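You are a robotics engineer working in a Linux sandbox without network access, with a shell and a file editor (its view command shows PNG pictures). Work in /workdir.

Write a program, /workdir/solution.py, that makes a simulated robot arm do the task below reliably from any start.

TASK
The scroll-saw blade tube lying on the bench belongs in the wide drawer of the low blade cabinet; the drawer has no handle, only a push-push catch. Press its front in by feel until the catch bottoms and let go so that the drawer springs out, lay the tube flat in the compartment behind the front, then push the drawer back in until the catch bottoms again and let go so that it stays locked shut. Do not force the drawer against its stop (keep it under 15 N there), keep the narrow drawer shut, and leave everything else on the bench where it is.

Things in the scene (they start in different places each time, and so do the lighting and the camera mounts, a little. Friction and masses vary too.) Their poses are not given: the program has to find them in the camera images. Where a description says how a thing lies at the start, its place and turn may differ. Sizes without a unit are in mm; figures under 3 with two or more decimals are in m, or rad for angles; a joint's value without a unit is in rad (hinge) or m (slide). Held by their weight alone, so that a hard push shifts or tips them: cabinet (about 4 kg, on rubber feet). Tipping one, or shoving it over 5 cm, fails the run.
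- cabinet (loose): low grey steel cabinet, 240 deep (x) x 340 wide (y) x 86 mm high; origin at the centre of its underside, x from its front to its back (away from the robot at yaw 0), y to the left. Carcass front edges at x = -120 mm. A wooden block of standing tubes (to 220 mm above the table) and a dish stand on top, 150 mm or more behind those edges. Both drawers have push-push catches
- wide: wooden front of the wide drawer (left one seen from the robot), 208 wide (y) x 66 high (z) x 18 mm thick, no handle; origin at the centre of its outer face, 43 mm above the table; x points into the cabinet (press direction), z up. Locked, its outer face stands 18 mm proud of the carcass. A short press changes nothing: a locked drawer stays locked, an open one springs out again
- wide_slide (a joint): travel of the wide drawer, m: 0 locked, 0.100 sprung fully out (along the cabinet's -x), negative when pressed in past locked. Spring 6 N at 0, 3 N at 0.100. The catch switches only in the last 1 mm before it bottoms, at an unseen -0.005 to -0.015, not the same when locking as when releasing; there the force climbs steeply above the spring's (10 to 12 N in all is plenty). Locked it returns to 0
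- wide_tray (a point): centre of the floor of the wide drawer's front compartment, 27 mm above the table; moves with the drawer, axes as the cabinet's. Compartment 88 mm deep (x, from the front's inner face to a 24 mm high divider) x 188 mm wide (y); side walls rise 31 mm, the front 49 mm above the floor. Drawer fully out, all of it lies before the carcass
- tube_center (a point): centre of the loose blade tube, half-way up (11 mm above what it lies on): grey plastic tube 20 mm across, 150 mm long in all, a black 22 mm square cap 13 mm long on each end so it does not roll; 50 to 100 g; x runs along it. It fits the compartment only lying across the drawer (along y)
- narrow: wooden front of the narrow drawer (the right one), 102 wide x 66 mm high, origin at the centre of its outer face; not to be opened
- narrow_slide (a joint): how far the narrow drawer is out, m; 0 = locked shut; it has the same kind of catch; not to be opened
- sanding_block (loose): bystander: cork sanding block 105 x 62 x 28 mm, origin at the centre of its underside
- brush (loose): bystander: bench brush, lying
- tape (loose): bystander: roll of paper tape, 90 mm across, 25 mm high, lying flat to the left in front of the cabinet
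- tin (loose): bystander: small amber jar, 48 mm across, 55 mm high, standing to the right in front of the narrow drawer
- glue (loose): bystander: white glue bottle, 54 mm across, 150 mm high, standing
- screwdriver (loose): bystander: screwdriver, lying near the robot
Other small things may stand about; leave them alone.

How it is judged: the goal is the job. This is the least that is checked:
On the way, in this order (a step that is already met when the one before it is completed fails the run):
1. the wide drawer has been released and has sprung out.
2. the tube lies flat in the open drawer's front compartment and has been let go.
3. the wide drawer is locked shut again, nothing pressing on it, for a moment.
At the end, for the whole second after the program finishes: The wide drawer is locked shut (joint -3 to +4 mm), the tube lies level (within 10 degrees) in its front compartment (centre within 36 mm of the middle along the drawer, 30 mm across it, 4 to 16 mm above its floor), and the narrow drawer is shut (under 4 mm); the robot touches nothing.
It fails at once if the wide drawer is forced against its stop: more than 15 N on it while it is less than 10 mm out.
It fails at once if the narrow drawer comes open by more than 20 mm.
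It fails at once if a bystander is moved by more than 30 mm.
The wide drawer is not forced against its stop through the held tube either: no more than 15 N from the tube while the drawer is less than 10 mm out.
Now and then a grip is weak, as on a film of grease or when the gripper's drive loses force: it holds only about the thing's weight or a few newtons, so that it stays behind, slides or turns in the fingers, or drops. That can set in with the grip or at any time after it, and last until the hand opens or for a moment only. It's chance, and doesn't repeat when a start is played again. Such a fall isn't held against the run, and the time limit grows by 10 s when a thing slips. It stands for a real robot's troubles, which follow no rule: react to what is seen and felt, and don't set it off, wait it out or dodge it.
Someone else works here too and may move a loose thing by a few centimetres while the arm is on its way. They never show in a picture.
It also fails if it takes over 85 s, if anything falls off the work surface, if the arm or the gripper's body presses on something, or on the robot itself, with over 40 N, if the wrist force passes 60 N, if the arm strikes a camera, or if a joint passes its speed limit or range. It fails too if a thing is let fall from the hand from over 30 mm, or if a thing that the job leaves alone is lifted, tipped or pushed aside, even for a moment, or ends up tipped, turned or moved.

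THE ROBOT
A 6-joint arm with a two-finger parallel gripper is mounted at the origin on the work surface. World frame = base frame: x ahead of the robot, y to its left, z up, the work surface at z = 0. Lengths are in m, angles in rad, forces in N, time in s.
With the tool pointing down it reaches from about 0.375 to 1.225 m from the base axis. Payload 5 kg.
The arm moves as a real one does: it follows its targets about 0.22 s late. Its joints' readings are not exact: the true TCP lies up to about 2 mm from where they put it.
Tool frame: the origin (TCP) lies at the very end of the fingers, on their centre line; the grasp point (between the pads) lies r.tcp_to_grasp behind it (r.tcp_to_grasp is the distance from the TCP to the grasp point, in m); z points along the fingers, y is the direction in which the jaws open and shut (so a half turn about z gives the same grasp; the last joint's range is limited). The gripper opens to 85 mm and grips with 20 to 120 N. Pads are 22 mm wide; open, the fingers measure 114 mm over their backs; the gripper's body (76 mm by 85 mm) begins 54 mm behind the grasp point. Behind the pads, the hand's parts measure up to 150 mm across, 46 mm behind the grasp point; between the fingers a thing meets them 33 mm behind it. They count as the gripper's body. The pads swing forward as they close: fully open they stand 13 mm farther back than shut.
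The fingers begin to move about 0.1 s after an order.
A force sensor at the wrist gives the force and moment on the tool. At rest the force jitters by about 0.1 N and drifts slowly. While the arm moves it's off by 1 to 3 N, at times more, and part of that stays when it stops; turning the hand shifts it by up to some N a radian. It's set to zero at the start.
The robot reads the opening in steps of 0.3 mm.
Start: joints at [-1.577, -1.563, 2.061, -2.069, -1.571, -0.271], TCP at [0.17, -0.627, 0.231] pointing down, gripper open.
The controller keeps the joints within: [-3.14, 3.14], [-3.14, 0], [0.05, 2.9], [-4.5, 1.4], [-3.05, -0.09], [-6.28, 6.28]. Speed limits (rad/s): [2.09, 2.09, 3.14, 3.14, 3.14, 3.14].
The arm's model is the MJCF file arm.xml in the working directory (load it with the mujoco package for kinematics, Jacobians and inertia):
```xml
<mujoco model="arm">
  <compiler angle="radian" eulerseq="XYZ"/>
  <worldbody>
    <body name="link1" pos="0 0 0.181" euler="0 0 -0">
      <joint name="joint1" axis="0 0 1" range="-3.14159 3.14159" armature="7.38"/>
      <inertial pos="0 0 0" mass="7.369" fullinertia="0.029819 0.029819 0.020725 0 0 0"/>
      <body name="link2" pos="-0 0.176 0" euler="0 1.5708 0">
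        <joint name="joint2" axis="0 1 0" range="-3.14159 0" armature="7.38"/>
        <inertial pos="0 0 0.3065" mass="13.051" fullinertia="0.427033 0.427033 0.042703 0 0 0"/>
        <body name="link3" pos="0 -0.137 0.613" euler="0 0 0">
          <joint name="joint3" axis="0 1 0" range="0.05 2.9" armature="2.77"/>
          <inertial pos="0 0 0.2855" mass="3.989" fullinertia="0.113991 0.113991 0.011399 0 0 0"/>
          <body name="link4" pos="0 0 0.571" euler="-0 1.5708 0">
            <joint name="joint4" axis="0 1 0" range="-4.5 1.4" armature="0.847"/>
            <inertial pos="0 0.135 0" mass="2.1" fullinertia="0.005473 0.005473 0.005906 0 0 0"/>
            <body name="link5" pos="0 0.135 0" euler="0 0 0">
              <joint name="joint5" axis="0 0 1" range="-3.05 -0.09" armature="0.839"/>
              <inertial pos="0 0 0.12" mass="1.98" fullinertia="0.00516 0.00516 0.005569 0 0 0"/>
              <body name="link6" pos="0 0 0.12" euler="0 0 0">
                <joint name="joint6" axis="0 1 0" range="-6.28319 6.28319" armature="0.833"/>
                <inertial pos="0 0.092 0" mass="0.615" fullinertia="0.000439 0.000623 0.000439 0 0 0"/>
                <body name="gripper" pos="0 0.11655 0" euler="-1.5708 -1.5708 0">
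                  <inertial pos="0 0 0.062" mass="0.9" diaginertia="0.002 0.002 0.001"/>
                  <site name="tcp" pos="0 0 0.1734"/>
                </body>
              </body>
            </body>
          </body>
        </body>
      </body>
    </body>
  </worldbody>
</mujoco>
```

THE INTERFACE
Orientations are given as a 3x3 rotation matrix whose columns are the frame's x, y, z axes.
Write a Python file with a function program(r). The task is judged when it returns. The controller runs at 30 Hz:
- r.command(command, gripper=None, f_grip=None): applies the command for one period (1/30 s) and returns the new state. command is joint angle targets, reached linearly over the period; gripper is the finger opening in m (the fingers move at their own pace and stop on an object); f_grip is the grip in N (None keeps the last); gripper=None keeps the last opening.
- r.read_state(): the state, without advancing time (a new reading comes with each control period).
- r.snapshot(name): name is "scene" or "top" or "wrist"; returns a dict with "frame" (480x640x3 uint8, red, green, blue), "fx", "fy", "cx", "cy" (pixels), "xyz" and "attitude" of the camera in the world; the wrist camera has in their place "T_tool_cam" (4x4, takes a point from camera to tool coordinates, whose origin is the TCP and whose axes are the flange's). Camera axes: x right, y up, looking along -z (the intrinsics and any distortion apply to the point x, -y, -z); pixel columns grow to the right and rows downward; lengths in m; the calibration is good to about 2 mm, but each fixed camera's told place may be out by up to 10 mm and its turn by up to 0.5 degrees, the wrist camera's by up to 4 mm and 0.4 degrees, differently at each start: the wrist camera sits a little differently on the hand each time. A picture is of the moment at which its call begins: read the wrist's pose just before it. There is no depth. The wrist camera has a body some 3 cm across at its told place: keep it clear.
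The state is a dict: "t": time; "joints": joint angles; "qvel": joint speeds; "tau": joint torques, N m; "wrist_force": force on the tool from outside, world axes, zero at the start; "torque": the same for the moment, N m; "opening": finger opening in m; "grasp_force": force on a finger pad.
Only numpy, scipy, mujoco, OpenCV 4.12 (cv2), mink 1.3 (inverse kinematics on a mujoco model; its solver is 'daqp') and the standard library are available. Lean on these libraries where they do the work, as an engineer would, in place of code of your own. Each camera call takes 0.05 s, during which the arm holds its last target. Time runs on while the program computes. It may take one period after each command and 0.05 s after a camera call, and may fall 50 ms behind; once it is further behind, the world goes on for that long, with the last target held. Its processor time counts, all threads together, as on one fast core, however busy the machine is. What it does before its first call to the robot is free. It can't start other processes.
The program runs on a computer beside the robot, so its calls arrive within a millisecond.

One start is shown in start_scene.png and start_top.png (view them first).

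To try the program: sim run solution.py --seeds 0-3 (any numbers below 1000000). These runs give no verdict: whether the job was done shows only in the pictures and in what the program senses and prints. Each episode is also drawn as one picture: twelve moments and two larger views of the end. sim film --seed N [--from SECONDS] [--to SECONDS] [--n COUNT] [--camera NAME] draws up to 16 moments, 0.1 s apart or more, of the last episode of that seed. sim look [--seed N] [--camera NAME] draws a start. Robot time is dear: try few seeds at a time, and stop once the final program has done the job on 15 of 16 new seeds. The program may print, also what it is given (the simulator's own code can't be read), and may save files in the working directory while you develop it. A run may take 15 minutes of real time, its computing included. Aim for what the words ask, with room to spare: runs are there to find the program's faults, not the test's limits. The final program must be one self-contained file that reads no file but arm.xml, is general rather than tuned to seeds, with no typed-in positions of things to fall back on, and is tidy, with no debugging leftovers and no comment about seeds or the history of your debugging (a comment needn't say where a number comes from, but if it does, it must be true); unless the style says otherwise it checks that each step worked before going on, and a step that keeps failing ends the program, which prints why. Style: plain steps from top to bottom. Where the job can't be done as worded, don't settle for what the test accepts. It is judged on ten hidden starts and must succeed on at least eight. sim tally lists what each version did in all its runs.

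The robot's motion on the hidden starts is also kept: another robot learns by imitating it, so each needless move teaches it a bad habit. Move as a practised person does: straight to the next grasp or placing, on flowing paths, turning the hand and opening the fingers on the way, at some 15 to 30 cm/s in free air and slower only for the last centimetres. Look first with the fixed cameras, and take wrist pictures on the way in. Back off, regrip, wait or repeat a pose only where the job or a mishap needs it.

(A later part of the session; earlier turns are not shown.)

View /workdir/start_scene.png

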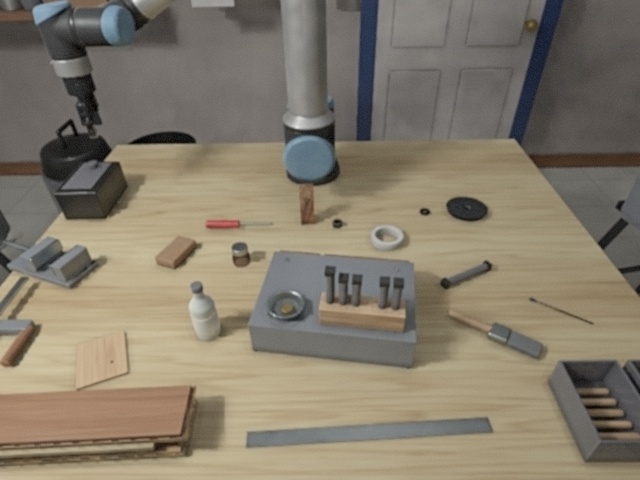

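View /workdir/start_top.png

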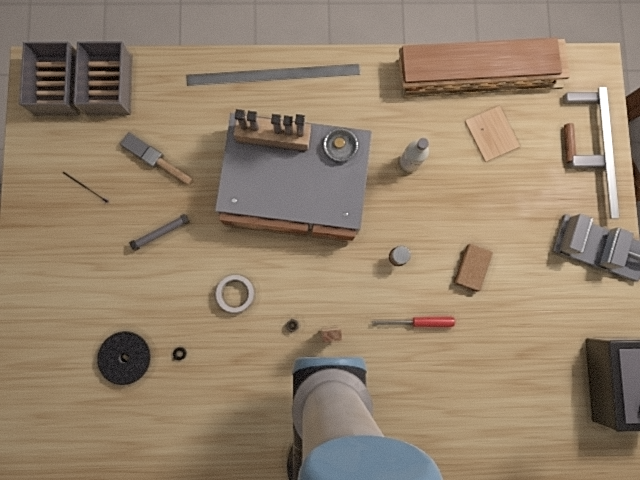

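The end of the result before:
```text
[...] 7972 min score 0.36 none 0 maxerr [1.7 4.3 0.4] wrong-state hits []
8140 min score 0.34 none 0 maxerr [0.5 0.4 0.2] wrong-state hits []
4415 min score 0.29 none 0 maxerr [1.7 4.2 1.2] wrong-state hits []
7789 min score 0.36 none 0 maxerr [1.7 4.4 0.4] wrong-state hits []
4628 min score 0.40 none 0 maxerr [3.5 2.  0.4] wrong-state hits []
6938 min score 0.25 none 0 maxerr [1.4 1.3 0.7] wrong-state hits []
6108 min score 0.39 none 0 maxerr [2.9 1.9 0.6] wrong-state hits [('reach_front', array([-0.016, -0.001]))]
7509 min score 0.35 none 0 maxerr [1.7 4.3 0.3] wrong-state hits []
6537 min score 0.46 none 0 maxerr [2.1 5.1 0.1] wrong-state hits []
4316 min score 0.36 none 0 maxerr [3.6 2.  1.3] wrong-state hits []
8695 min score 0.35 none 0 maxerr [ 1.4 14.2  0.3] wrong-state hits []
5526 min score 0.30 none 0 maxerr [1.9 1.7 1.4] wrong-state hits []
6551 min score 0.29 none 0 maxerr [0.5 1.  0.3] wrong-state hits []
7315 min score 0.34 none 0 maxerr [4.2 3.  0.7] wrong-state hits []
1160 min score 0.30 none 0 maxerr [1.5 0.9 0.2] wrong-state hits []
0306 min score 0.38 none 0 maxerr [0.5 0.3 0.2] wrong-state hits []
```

```bash
cd /workdir; sim run solution.py --seeds 200-207 | grep -v drawn
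```

```text
seed 200: ran (28.63 s)
  peaks (forces smoothed over 0.04 s; joint_speed as a share of its limit): {'wrist_N': 12.58, 'joint_speed': 0.5}
  printed:
    done: the tube is in the drawer and the drawer is locked
seed 201: ran (25.8 s)
  peaks (forces smoothed over 0.04 s; joint_speed as a share of its limit): {'wrist_N': 10.37, 'joint_speed': 0.53}
  printed:
    done: the tube is in the drawer and the drawer is locked
seed 202: ran (25.1 s)
  peaks (forces smoothed over 0.04 s; joint_speed as a share of its limit): {'wrist_N': 17.6, 'joint_speed': 0.54}
  printed:
    done: the tube is in the drawer and the drawer is locked
seed 203: ran (25.9 s)
  peaks (forces smoothed over 0.04 s; joint_speed as a share of its limit): {'wrist_N': 15.7, 'joint_speed': 0.5}; upsets: ['tube was moved 23 mm at 9.9 s']
  printed:
    done: the tube is in the drawer and the drawer is locked
seed 204: ran (28.6 s)
  peaks (forces smoothed over 0.04 s; joint_speed as a share of its limit): {'wrist_N': 14.22, 'joint_speed': 0.51}
  printed:
    done: the tube is in the drawer and the drawer is locked
seed 205: ran (27.2 s)
  peaks (forces smoothed over 0.04 s; joint_speed as a share of its limit): {'wrist_N': 9.9, 'joint_speed': 0.48}; upsets: ['tube was moved 21 mm at 10.1 s']
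  printed:
    done: the tube is in the drawer and the drawer is locked
seed 206: ran (25.13 s)
  peaks (forces smoothed over 0.04 s; joint_speed as a share of its limit): {'wrist_N': 10.57, 'joint_speed': 0.51}; upsets: ['tube was moved 22 mm at 9.0 s']
  printed:
    done: the tube is in the drawer and the drawer is locked
seed 207: ran (26.83 s)
  peaks (forces smoothed over 0.04 s; joint_speed as a share of its limit): {'wrist_N': 10.8, 'joint_speed': 0.45}; upsets: ['tube was moved 16 mm at 9.3 s']
  printed:
    done: the tube is in the drawer and the drawer is locked
8 run
```

```bash
cd /workdir; sim run solution.py --seeds 208-215 | grep -v drawn; cat > fin.py <<'E'
import cv2,glob,numpy as np
ims=[]
for s in range(200,216):
    im=cv2.imread(sorted(glob.glob(f'pics/film_*_{s}.png'))[-1]); a=cv2.resize(im[675:,600:],(480,360),interpolation=cv2.INTER_AREA); cv2.putText(a,str(s),(5,20),0,.7,(0,0,255),2); ims.append(a)
cv2.imwrite('m.png',np.vstack([np.hstack(ims[i:i+4]) for i in range(0,16,4)]))
E
python fin.py
```

View /workdir/m.png

```text
seed 208: ran (27.6 s)
  peaks (forces smoothed over 0.04 s; joint_speed as a share of its limit): {'wrist_N': 11.82, 'joint_speed': 0.5}
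  printed:
    done: the tube is in the drawer and the drawer is locked
seed 209: ran (25.9 s)
  peaks (forces smoothed over 0.04 s; joint_speed as a share of its limit): {'wrist_N': 10.84, 'joint_speed': 0.63}
  printed:
    done: the tube is in the drawer and the drawer is locked
seed 210: ran (26.1 s)
  peaks (forces smoothed over 0.04 s; joint_speed as a share of its limit): {'wrist_N': 10.3, 'joint_speed': 0.52}; upsets: ['tube was moved 23 mm at 9.6 s']
  printed:
    done: the tube is in the drawer and the drawer is locked
seed 211: ran (27.47 s)
  peaks (forces smoothed over 0.04 s; joint_speed as a share of its limit): {'wrist_N': 15.08, 'joint_speed': 0.52}; upsets: ['tube was moved 22 mm at 10.3 s']
  printed:
    done: the tube is in the drawer and the drawer is locked
seed 212: ran (26.33 s)
  peaks (forces smoothed over 0.04 s; joint_speed as a share of its limit): {'wrist_N': 11.14, 'joint_speed': 0.45}
  printed:
    done: the tube is in the drawer and the drawer is locked
seed 213: ran (27.57 s)
  peaks (forces smoothed over 0.04 s; joint_speed as a share of its limit): {'wrist_N': 11.77, 'joint_speed': 0.48}
  printed:
    done: the tube is in the drawer and the drawer is locked
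seed 214: ran (30.07 s, 0.09 s of it while the program computed)
  peaks (forces smoothed over 0.04 s; joint_speed as a share of its limit): {'wrist_N': 14.29, 'joint_speed': 0.47}; upsets: ['tube was moved 24 mm at 8.7 s']
  printed:
    the tube slipped out of the fingers
    done: the tube is in the drawer and the drawer is locked
seed 215: ran (26.37 s)
  peaks (forces smoothed over 0.04 s; joint_speed as a share of its limit): {'wrist_N': 10.14, 'joint_speed': 0.45}; upsets: ['tube was moved 25 mm at 8.9 s']
  printed:
    done: the tube is in the drawer and the drawer is locked
8 run
```

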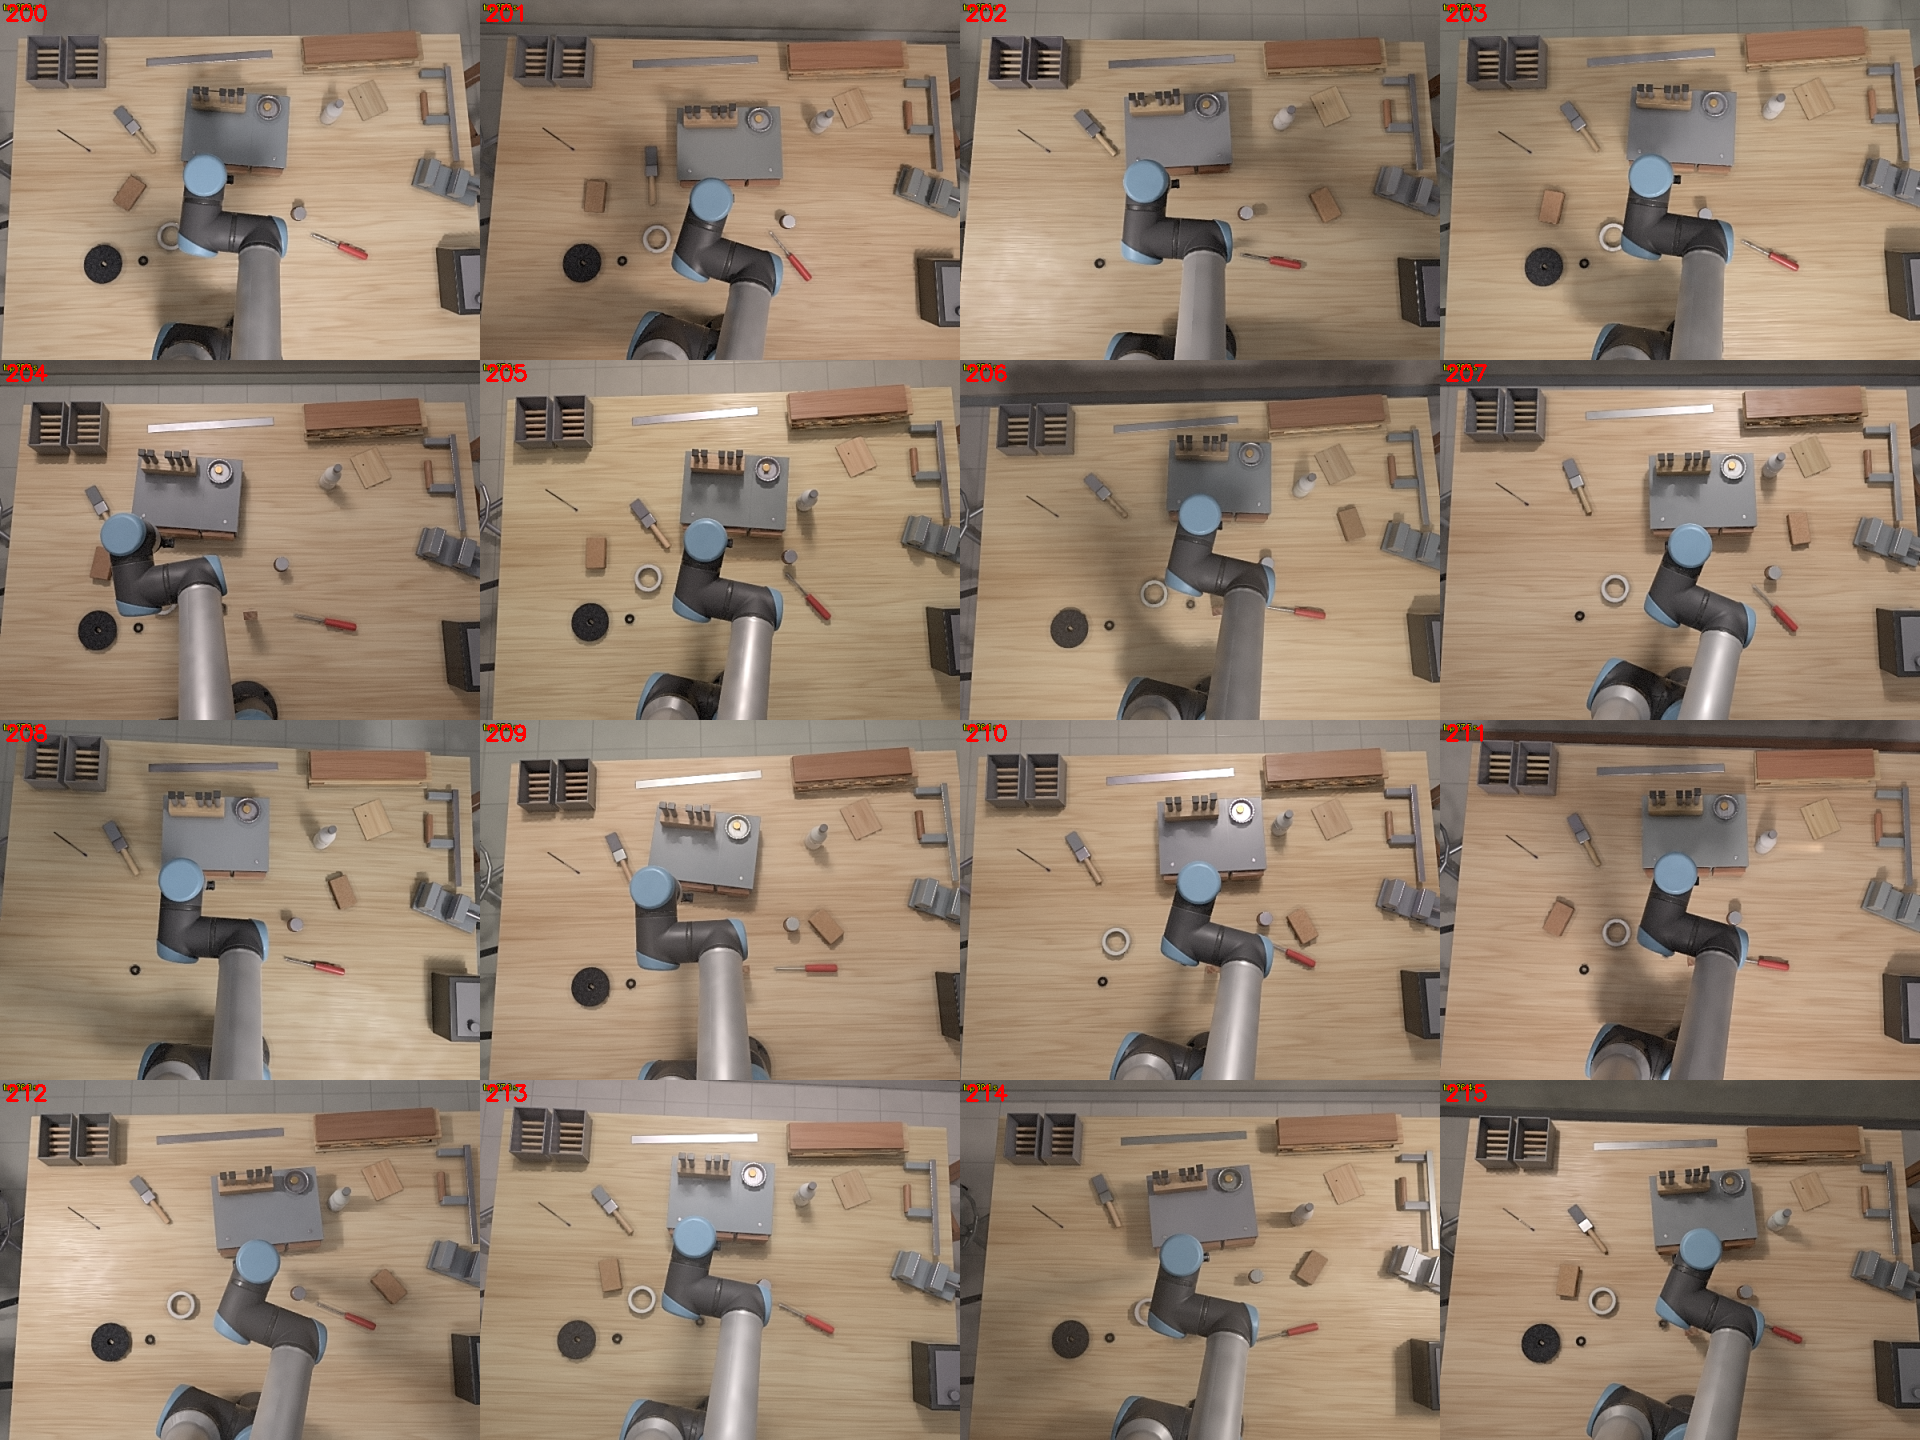

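```bash
cd /workdir; cat > fin2.py <<'E'
import cv2,glob,numpy as np
ims=[]
for s in range(200,216):
    im=cv2.imread(sorted(glob.glob(f'pics/film_*_{s}.png'))[-1]); a=im[:225,:300]; b=im[450:675,900:]
    g=lambda x:cv2.cvtColor(x,6).astype(float); A,B=g(a),g(b); B*=np.median(A[90:])/np.median(B[90:])
    c=cv2.resize(np.clip(np.dstack([A,A,B]),0,255).astype(np.uint8),(480,360),interpolation=cv2.INTER_CUBIC); cv2.putText(c,str(s),(400,20),0,.7,(0,255,0),2); ims.append(c)
cv2.imwrite('m2.png',np.vstack([np.hstack(ims[i:i+4]) for i in range(0,16,4)]))
E
python fin2.py; cat solution.py wrap.py > dev.py; for s in 202 203 211; do sim run dev.py --seeds $s | grep -E 'peaks|done|stop'; done; python an.py q $(ls -tr data/run_*)
```

View /workdir/m2.png

```text
  peaks (forces smoothed over 0.04 s; joint_speed as a share of its limit): {'wrist_N': 17.58, 'joint_speed': 0.54}
    done: the tube is in the drawer and the drawer is locked
  peaks (forces smoothed over 0.04 s; joint_speed as a share of its limit): {'wrist_N': 16.02, 'joint_speed': 0.5}; upsets: ['tube was moved 23 mm at 9.9 s']
    done: the tube is in the drawer and the drawer is locked
  peaks (forces smoothed over 0.04 s; joint_speed as a share of its limit): {'wrist_N': 15.26, 'joint_speed': 0.52}; upsets: ['tube was moved 22 mm at 10.3 s']
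    done: the tube is in the drawer and the drawer is locked
data/run_1809430168.pkl
  catch 4.9-8.2 -> False padpeak 10.4 at 7.4 wrist there [-10.5  -0.6   2.3] max|F| 10.8
  pick_up 8.2-11.5 0.0 maxdF [ 5.5  3.3 14.3] zmin 0.0063
  lay_in 11.5-15.8 [0.4496 0.1333 0.0622] maxdF [ 1.8  0.9 11.1] zmin 0.0336
  catch 18.6-23.6 -> True padpeak 9.9 at 22.2 wrist there [-9.1 -0.2  1.2] max|F| 9.6
data/run_6036667279.pkl
  catch 4.8-8.4 -> False padpeak 10.8 at 7.6 wrist there [-10.9   0.8   2. ] max|F| 11.1
  pick_up 8.4-11.8 0.0 maxdF [ 5.4  4.6 14.8] zmin 0.0063
  lay_in 11.8-16.1 [ 0.4632  0.0951 -0.078 ] maxdF [ 3.3  1.7 13.9] zmin 0.0335
  catch 19.0-24.5 -> True padpeak 10.1 at 23.1 wrist there [-9.5  0.5  1.4] max|F| 9.6
data/run_884200444.pkl
  catch 4.7-8.9 -> False padpeak 11.0 at 8.2 wrist there [-10.3  -1.3   1.8] max|F| 10.5
  pick_up 8.9-12.5 0.0 maxdF [ 4.3  3.5 13.6] zmin 0.0063
  lay_in 12.5-17.0 [0.4824 0.0432 0.0371] maxdF [ 3.9  1.2 14. ] zmin 0.0335
  catch 19.9-26.2 -> True padpeak 9.8 at 24.8 wrist there [-9.3 -0.4  1.8] max|F| 9.5
```

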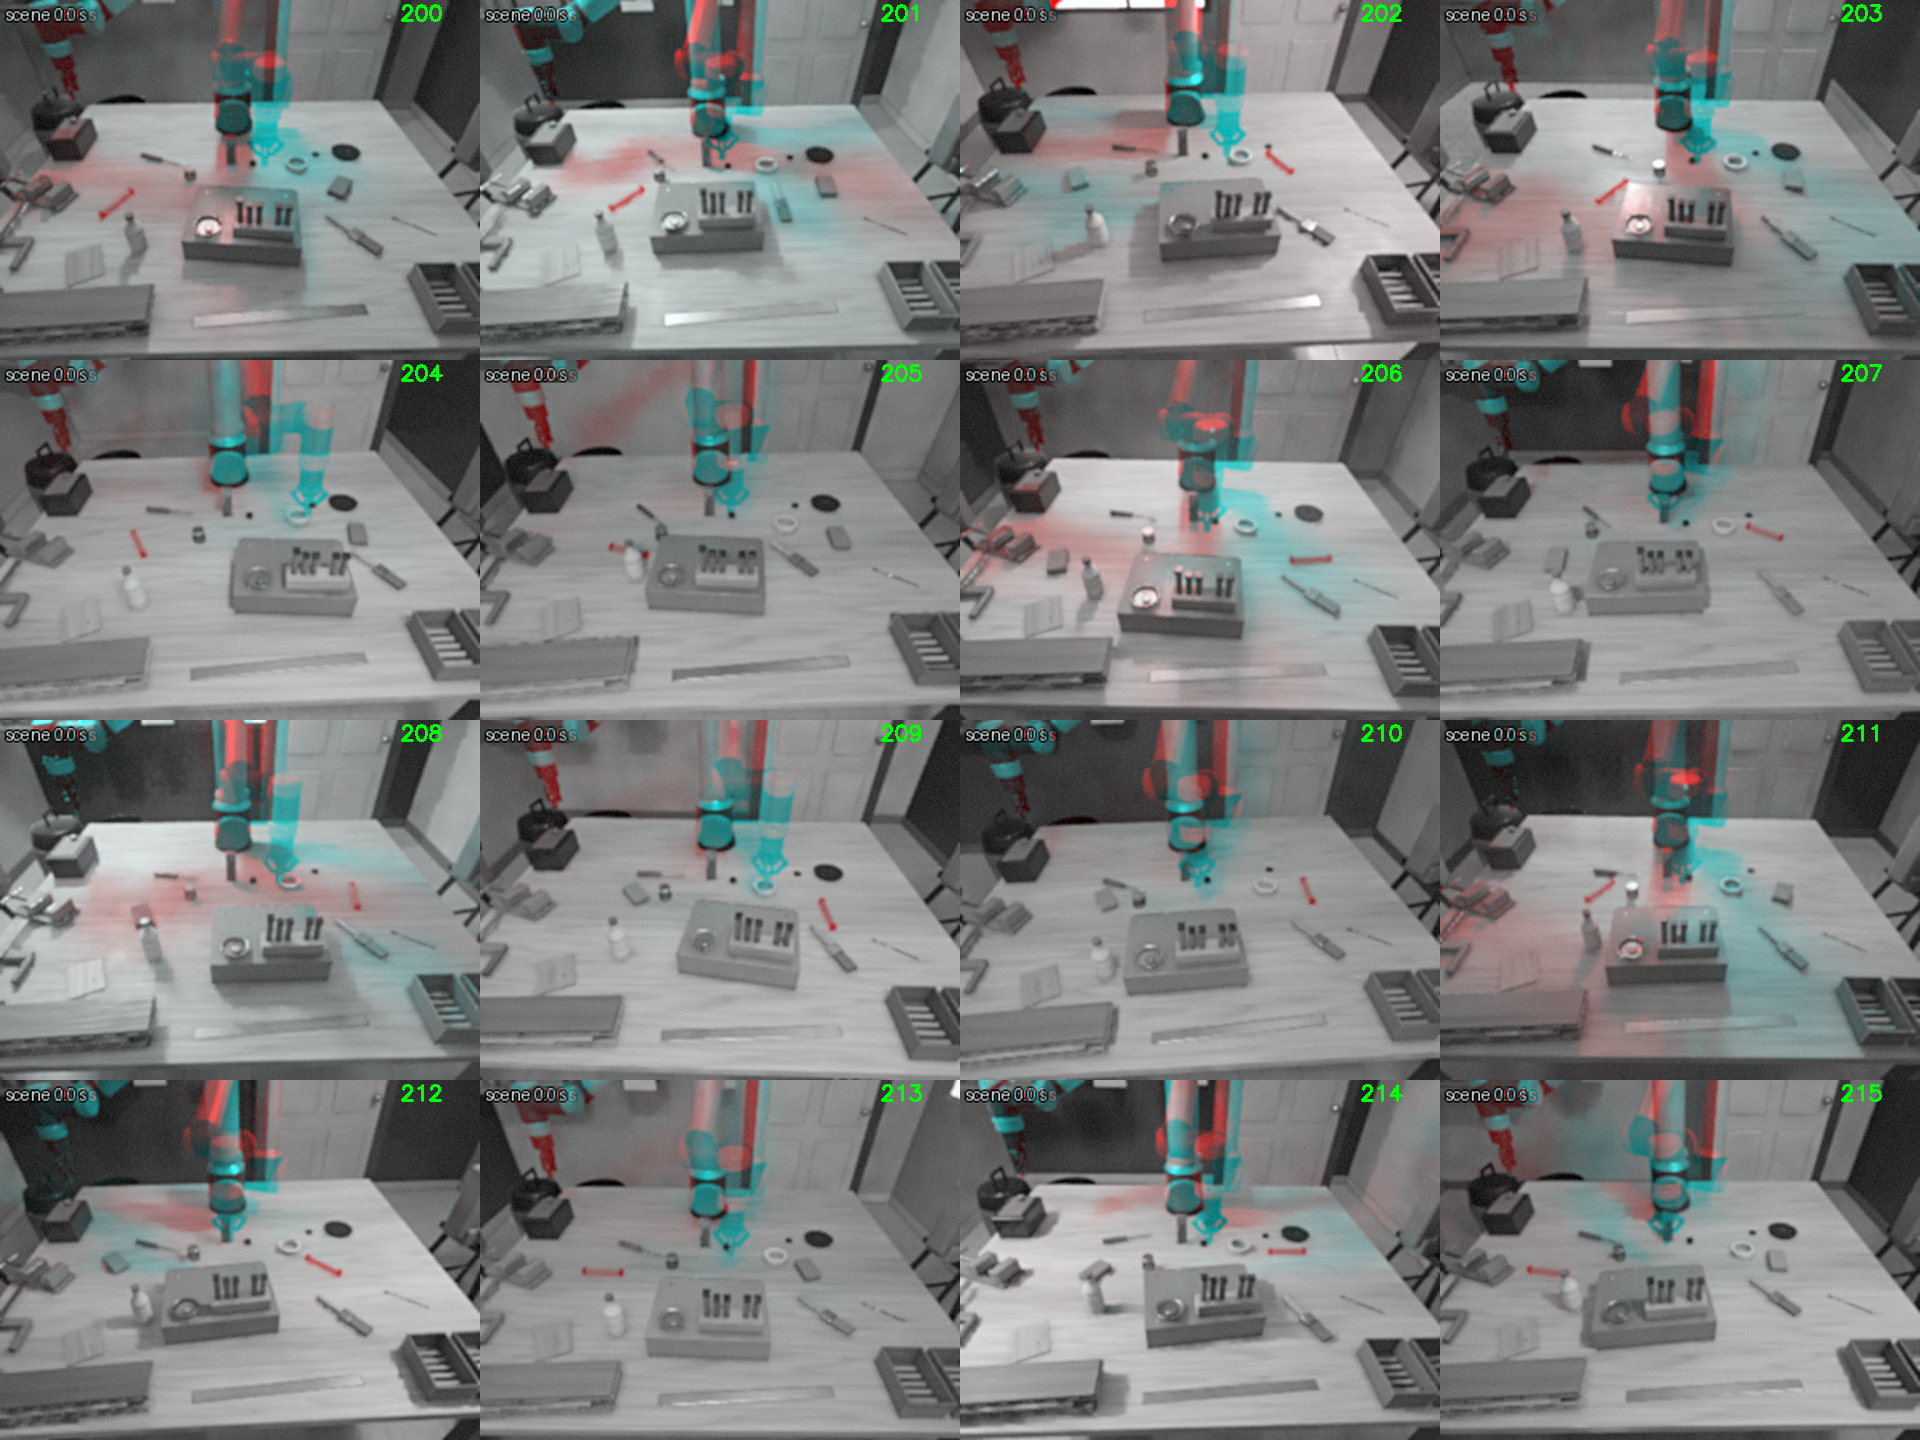

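```bash
cd /workdir; mkdir -p dev_files; mv old data t[0-9]*.py an.py rs.py tr.py v.py z.py p1.py lib.py ex.py fin*.py inj*.py wrap.py dev.py grab.py mont.py m.png m2.png dev_files/; rm -rf __pycache__; ls; grep -niE 'seed|debug|pickle|open\(' solution.py; wc -l solution.py; sed -n '/^def pick_up/,$p' solution.py; sim tally | tail -12
```

```text
arm.xml
dev_files
pics
solution.py
start_scene.png
start_top.png
711 solution.py
def pick_up(arm, tube, front, standing):
    """Grip the tube; returns where its centre is along the tool's x."""
    def hand_for(pose):
        return plan_grip(pose, front, standing, arm.goal[3])[0]

    tube, _ = reach(arm, tube, hand_for, lambda view, pose: find_tube_near(view, pose, front),
                    "the tube", lowest_look=resting(tube, front)[0] + 0.045, opening=OPEN_TO_GRIP)
    offset = plan_grip(tube, front, standing, arm.goal[3])[1]
    arm.run_for(0.1)
    for _ in range(2):
        arm.opening = SHUT_ON_TUBE
        arm.run_for(0.4)
        if arm.state["opening"] < SHUT_ON_TUBE + 0.002:
            break
        if arm.state["opening"] < 0.026 and arm.state["grasp_force"] > GRIP_FORCE / 4:
            arm.holding = True
            return offset
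        print("the grip feels weak")
        arm.opening = OPEN_TO_RELEASE
        arm.run_for(0.3)
    arm.opening = OPEN_TO_RELEASE
    raise Mishap("the fingers got no hold of the tube")


def lay_in(arm, front, offset):
    """Lower the tube across the compartment until it touches the floor, and let go."""
    on_floor = TRAY_FLOOR + TUBE_AXIS - GRIP_DEPTH

    def hand_for(pose):
        yaw = nearest(pose[2] + np.pi / 2, arm.goal[3])
        x, y = shifted(pose, LAY_X)[:2] - offset * turn(yaw)[:, 0]
        return np.array([x, y, on_floor + 0.0045, yaw, 0, 0])

    def find(view, pose):
        nonlocal offset
        offset = held_offset(view, offset)
        return find_front(view, pose)

    front, _ = reach(arm, front, hand_for, find, "the compartment")
    lifts = [arm.state["wrist_force"][2]]
    while arm.tool()[2, 3] > on_floor - 0.003 and lifts[-1] - min(lifts[-4:]) < 2.0:
        arm.goal[2] -= 0.007 * DT
        arm.step()
        lifts.append(arm.state["wrist_force"][2])
    arm.goal[2] = arm.tool()[2, 3] + 0.0005
    arm.holding, arm.opening = False, OPEN_TO_RELEASE
    arm.run_for(0.3)
    if arm.state["opening"] < OPEN_TO_RELEASE - 0.005:
        raise Failure("the fingers did not open in the compartment")
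    return front


def find_lost_tube(arm, front):
    """Look down from above the place of the mishap, then with the fixed cameras."""
    here = np.array([*arm.tool()[:2, 3], 0, arm.target(arm.now)[3], 0, 0])
    arm.halt()
    for height, least_score in ((CRUISE + 0.02, TUBE_SURE), (CRUISE + 0.12, TUBE_LIKELY)):
        arm.rise(height)
        arm.opening = OPEN_TO_GRIP
        arm.run_until(arm.move_over(here))
        arm.run_for(0.4)
        score, tube = find_tube(arm.look(), square(here, height - 0.02, 0.005),
                                np.arange(0, np.pi, 0.13), [0.011, 0.038, 0.065, 0.097], front)
        if score > least_score:
            return tube
        for camera in ("top", "scene"):
            tube = find_tube_on_bench(View(arm.robot.snapshot(camera)), front, TUBE_SURE)
            if tube is not None:
                return tube
    raise Failure("the tube is nowhere to be seen")


# ---------------------------------------------------------------- the job

def stow_tube(robot):
    arm = Arm(robot, mujoco.MjModel.from_xml_path("arm.xml"))

    # 1. Find everything with the fixed cameras.
    top, scene = View(robot.snapshot("top")), View(robot.snapshot("scene"))
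    cabinet = find_cabinet(top)
    if cabinet is None:
        raise Failure("the cabinet is not in sight")
    front = shifted(cabinet, *FRONT_IN_CABINET)
    standing = find_standing(top, scene, cabinet)
    tube = find_tube_on_bench(top, shifted(front, -TRAVEL), TUBE_LIKELY)
    if tube is None:
        tube = find_tube_on_bench(scene, shifted(front, -TRAVEL), TUBE_LIKELY)
    if tube is None:
        raise Failure("the tube is not in sight")
    arm.state = robot.read_state()

    # 2. Release the drawer.
    for attempt in range(3):
        front, _ = reach_front(arm, front)
        if not work_catch(arm, front, 0.0, CATCH_FORCE + 0.7 * attempt):
            break
        print("the drawer stayed locked")
    else:
        raise Failure("the catch does not release")
    front = shifted(front, -TRAVEL)

    # 3. Lay the tube in the compartment, and see it there on the way to the drawer front.
    for attempt in range(5):
        try:
            if not in_compartment(tube, front):
                offset = pick_up(arm, tube, front, standing)
                front = lay_in(arm, front, offset)
            front, view = reach_front(arm, front)
            tube = find_tube_near(view, shifted(front, LAY_X) + (0, 0, np.pi / 2), front)
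            if tube is None or not in_compartment(tube, front):
                raise Mishap("the tube is not lying in the compartment")
            break
        except Mishap as mishap:
            print(mishap)
            if arm.holding:
                raise
            tube = find_lost_tube(arm, front)
    else:
        raise Failure("the tube could not be laid in the compartment")

    # 4. Lock the drawer.
    for attempt in range(3):
        if work_catch(arm, front, TRAVEL, CATCH_FORCE + 0.7 * attempt):
            break
        print("the drawer did not stay locked")
        front, _ = reach_front(arm, front)
    else:
        raise Failure("the catch does not lock")


def program(r):
    try:
        stow_tube(r)
        print("done: the tube is in the drawer and the drawer is locked")
    except (Failure, Mishap) as reason:
        print("stopped:", reason)
version 10, dev.py: 1 runs, on seeds 1; peak wrist force 10 N, highest fall 0 mm, largest shift of a thing to be left alone 0 mm
version 11, dev.py: 1 runs, on seeds 7; peak wrist force 10 N, highest fall 0 mm, largest shift of a thing to be left alone 0 mm
version 12, dev.py: 1 runs, on seeds 1; peak wrist force 10 N, highest fall 36 mm, largest shift of a thing to be left alone 0 mm
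version 13, dev.py: 1 runs, on seeds 8; peak wrist force 12 N, highest fall 0 mm, largest shift of a thing to be left alone 0 mm
version 14, dev.py: 1 runs, on seeds 9; peak wrist force 17 N, highest fall 59 mm, largest shift of a thing to be left alone 0 mm
version 15, dev.py: 1 runs, on seeds 6; peak wrist force 12 N, highest fall 68 mm, largest shift of a thing to be left alone 0 mm
version 16, dev.py: 1 runs, on seeds 9; peak wrist force 17 N, highest fall 69 mm, largest shift of a thing to be left alone 0 mm
version 17, dev.py: 1 runs, on seeds 6; peak wrist force 12 N, highest fall 63 mm, largest shift of a thing to be left alone 0 mm
version 18, solution.py: 8 runs, on seeds 100-107; peak wrist force 17 N, highest fall 0 mm, largest shift of a thing to be left alone 0 mm
version 19, dev.py: 2 runs, on seeds 102,104; peak wrist force 14 N, highest fall 0 mm, largest shift of a thing to be left alone 0 mm
version 20, solution.py as it stands: 16 runs, on seeds 200-215; peak wrist force 18 N, highest fall 0 mm, largest shift of a thing to be left alone 0 mm
version 21, dev.py: 3 runs, on seeds 202-203,211; peak wrist force 18 N, highest fall 0 mm, largest shift of a thing to be left alone 0 mm
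```

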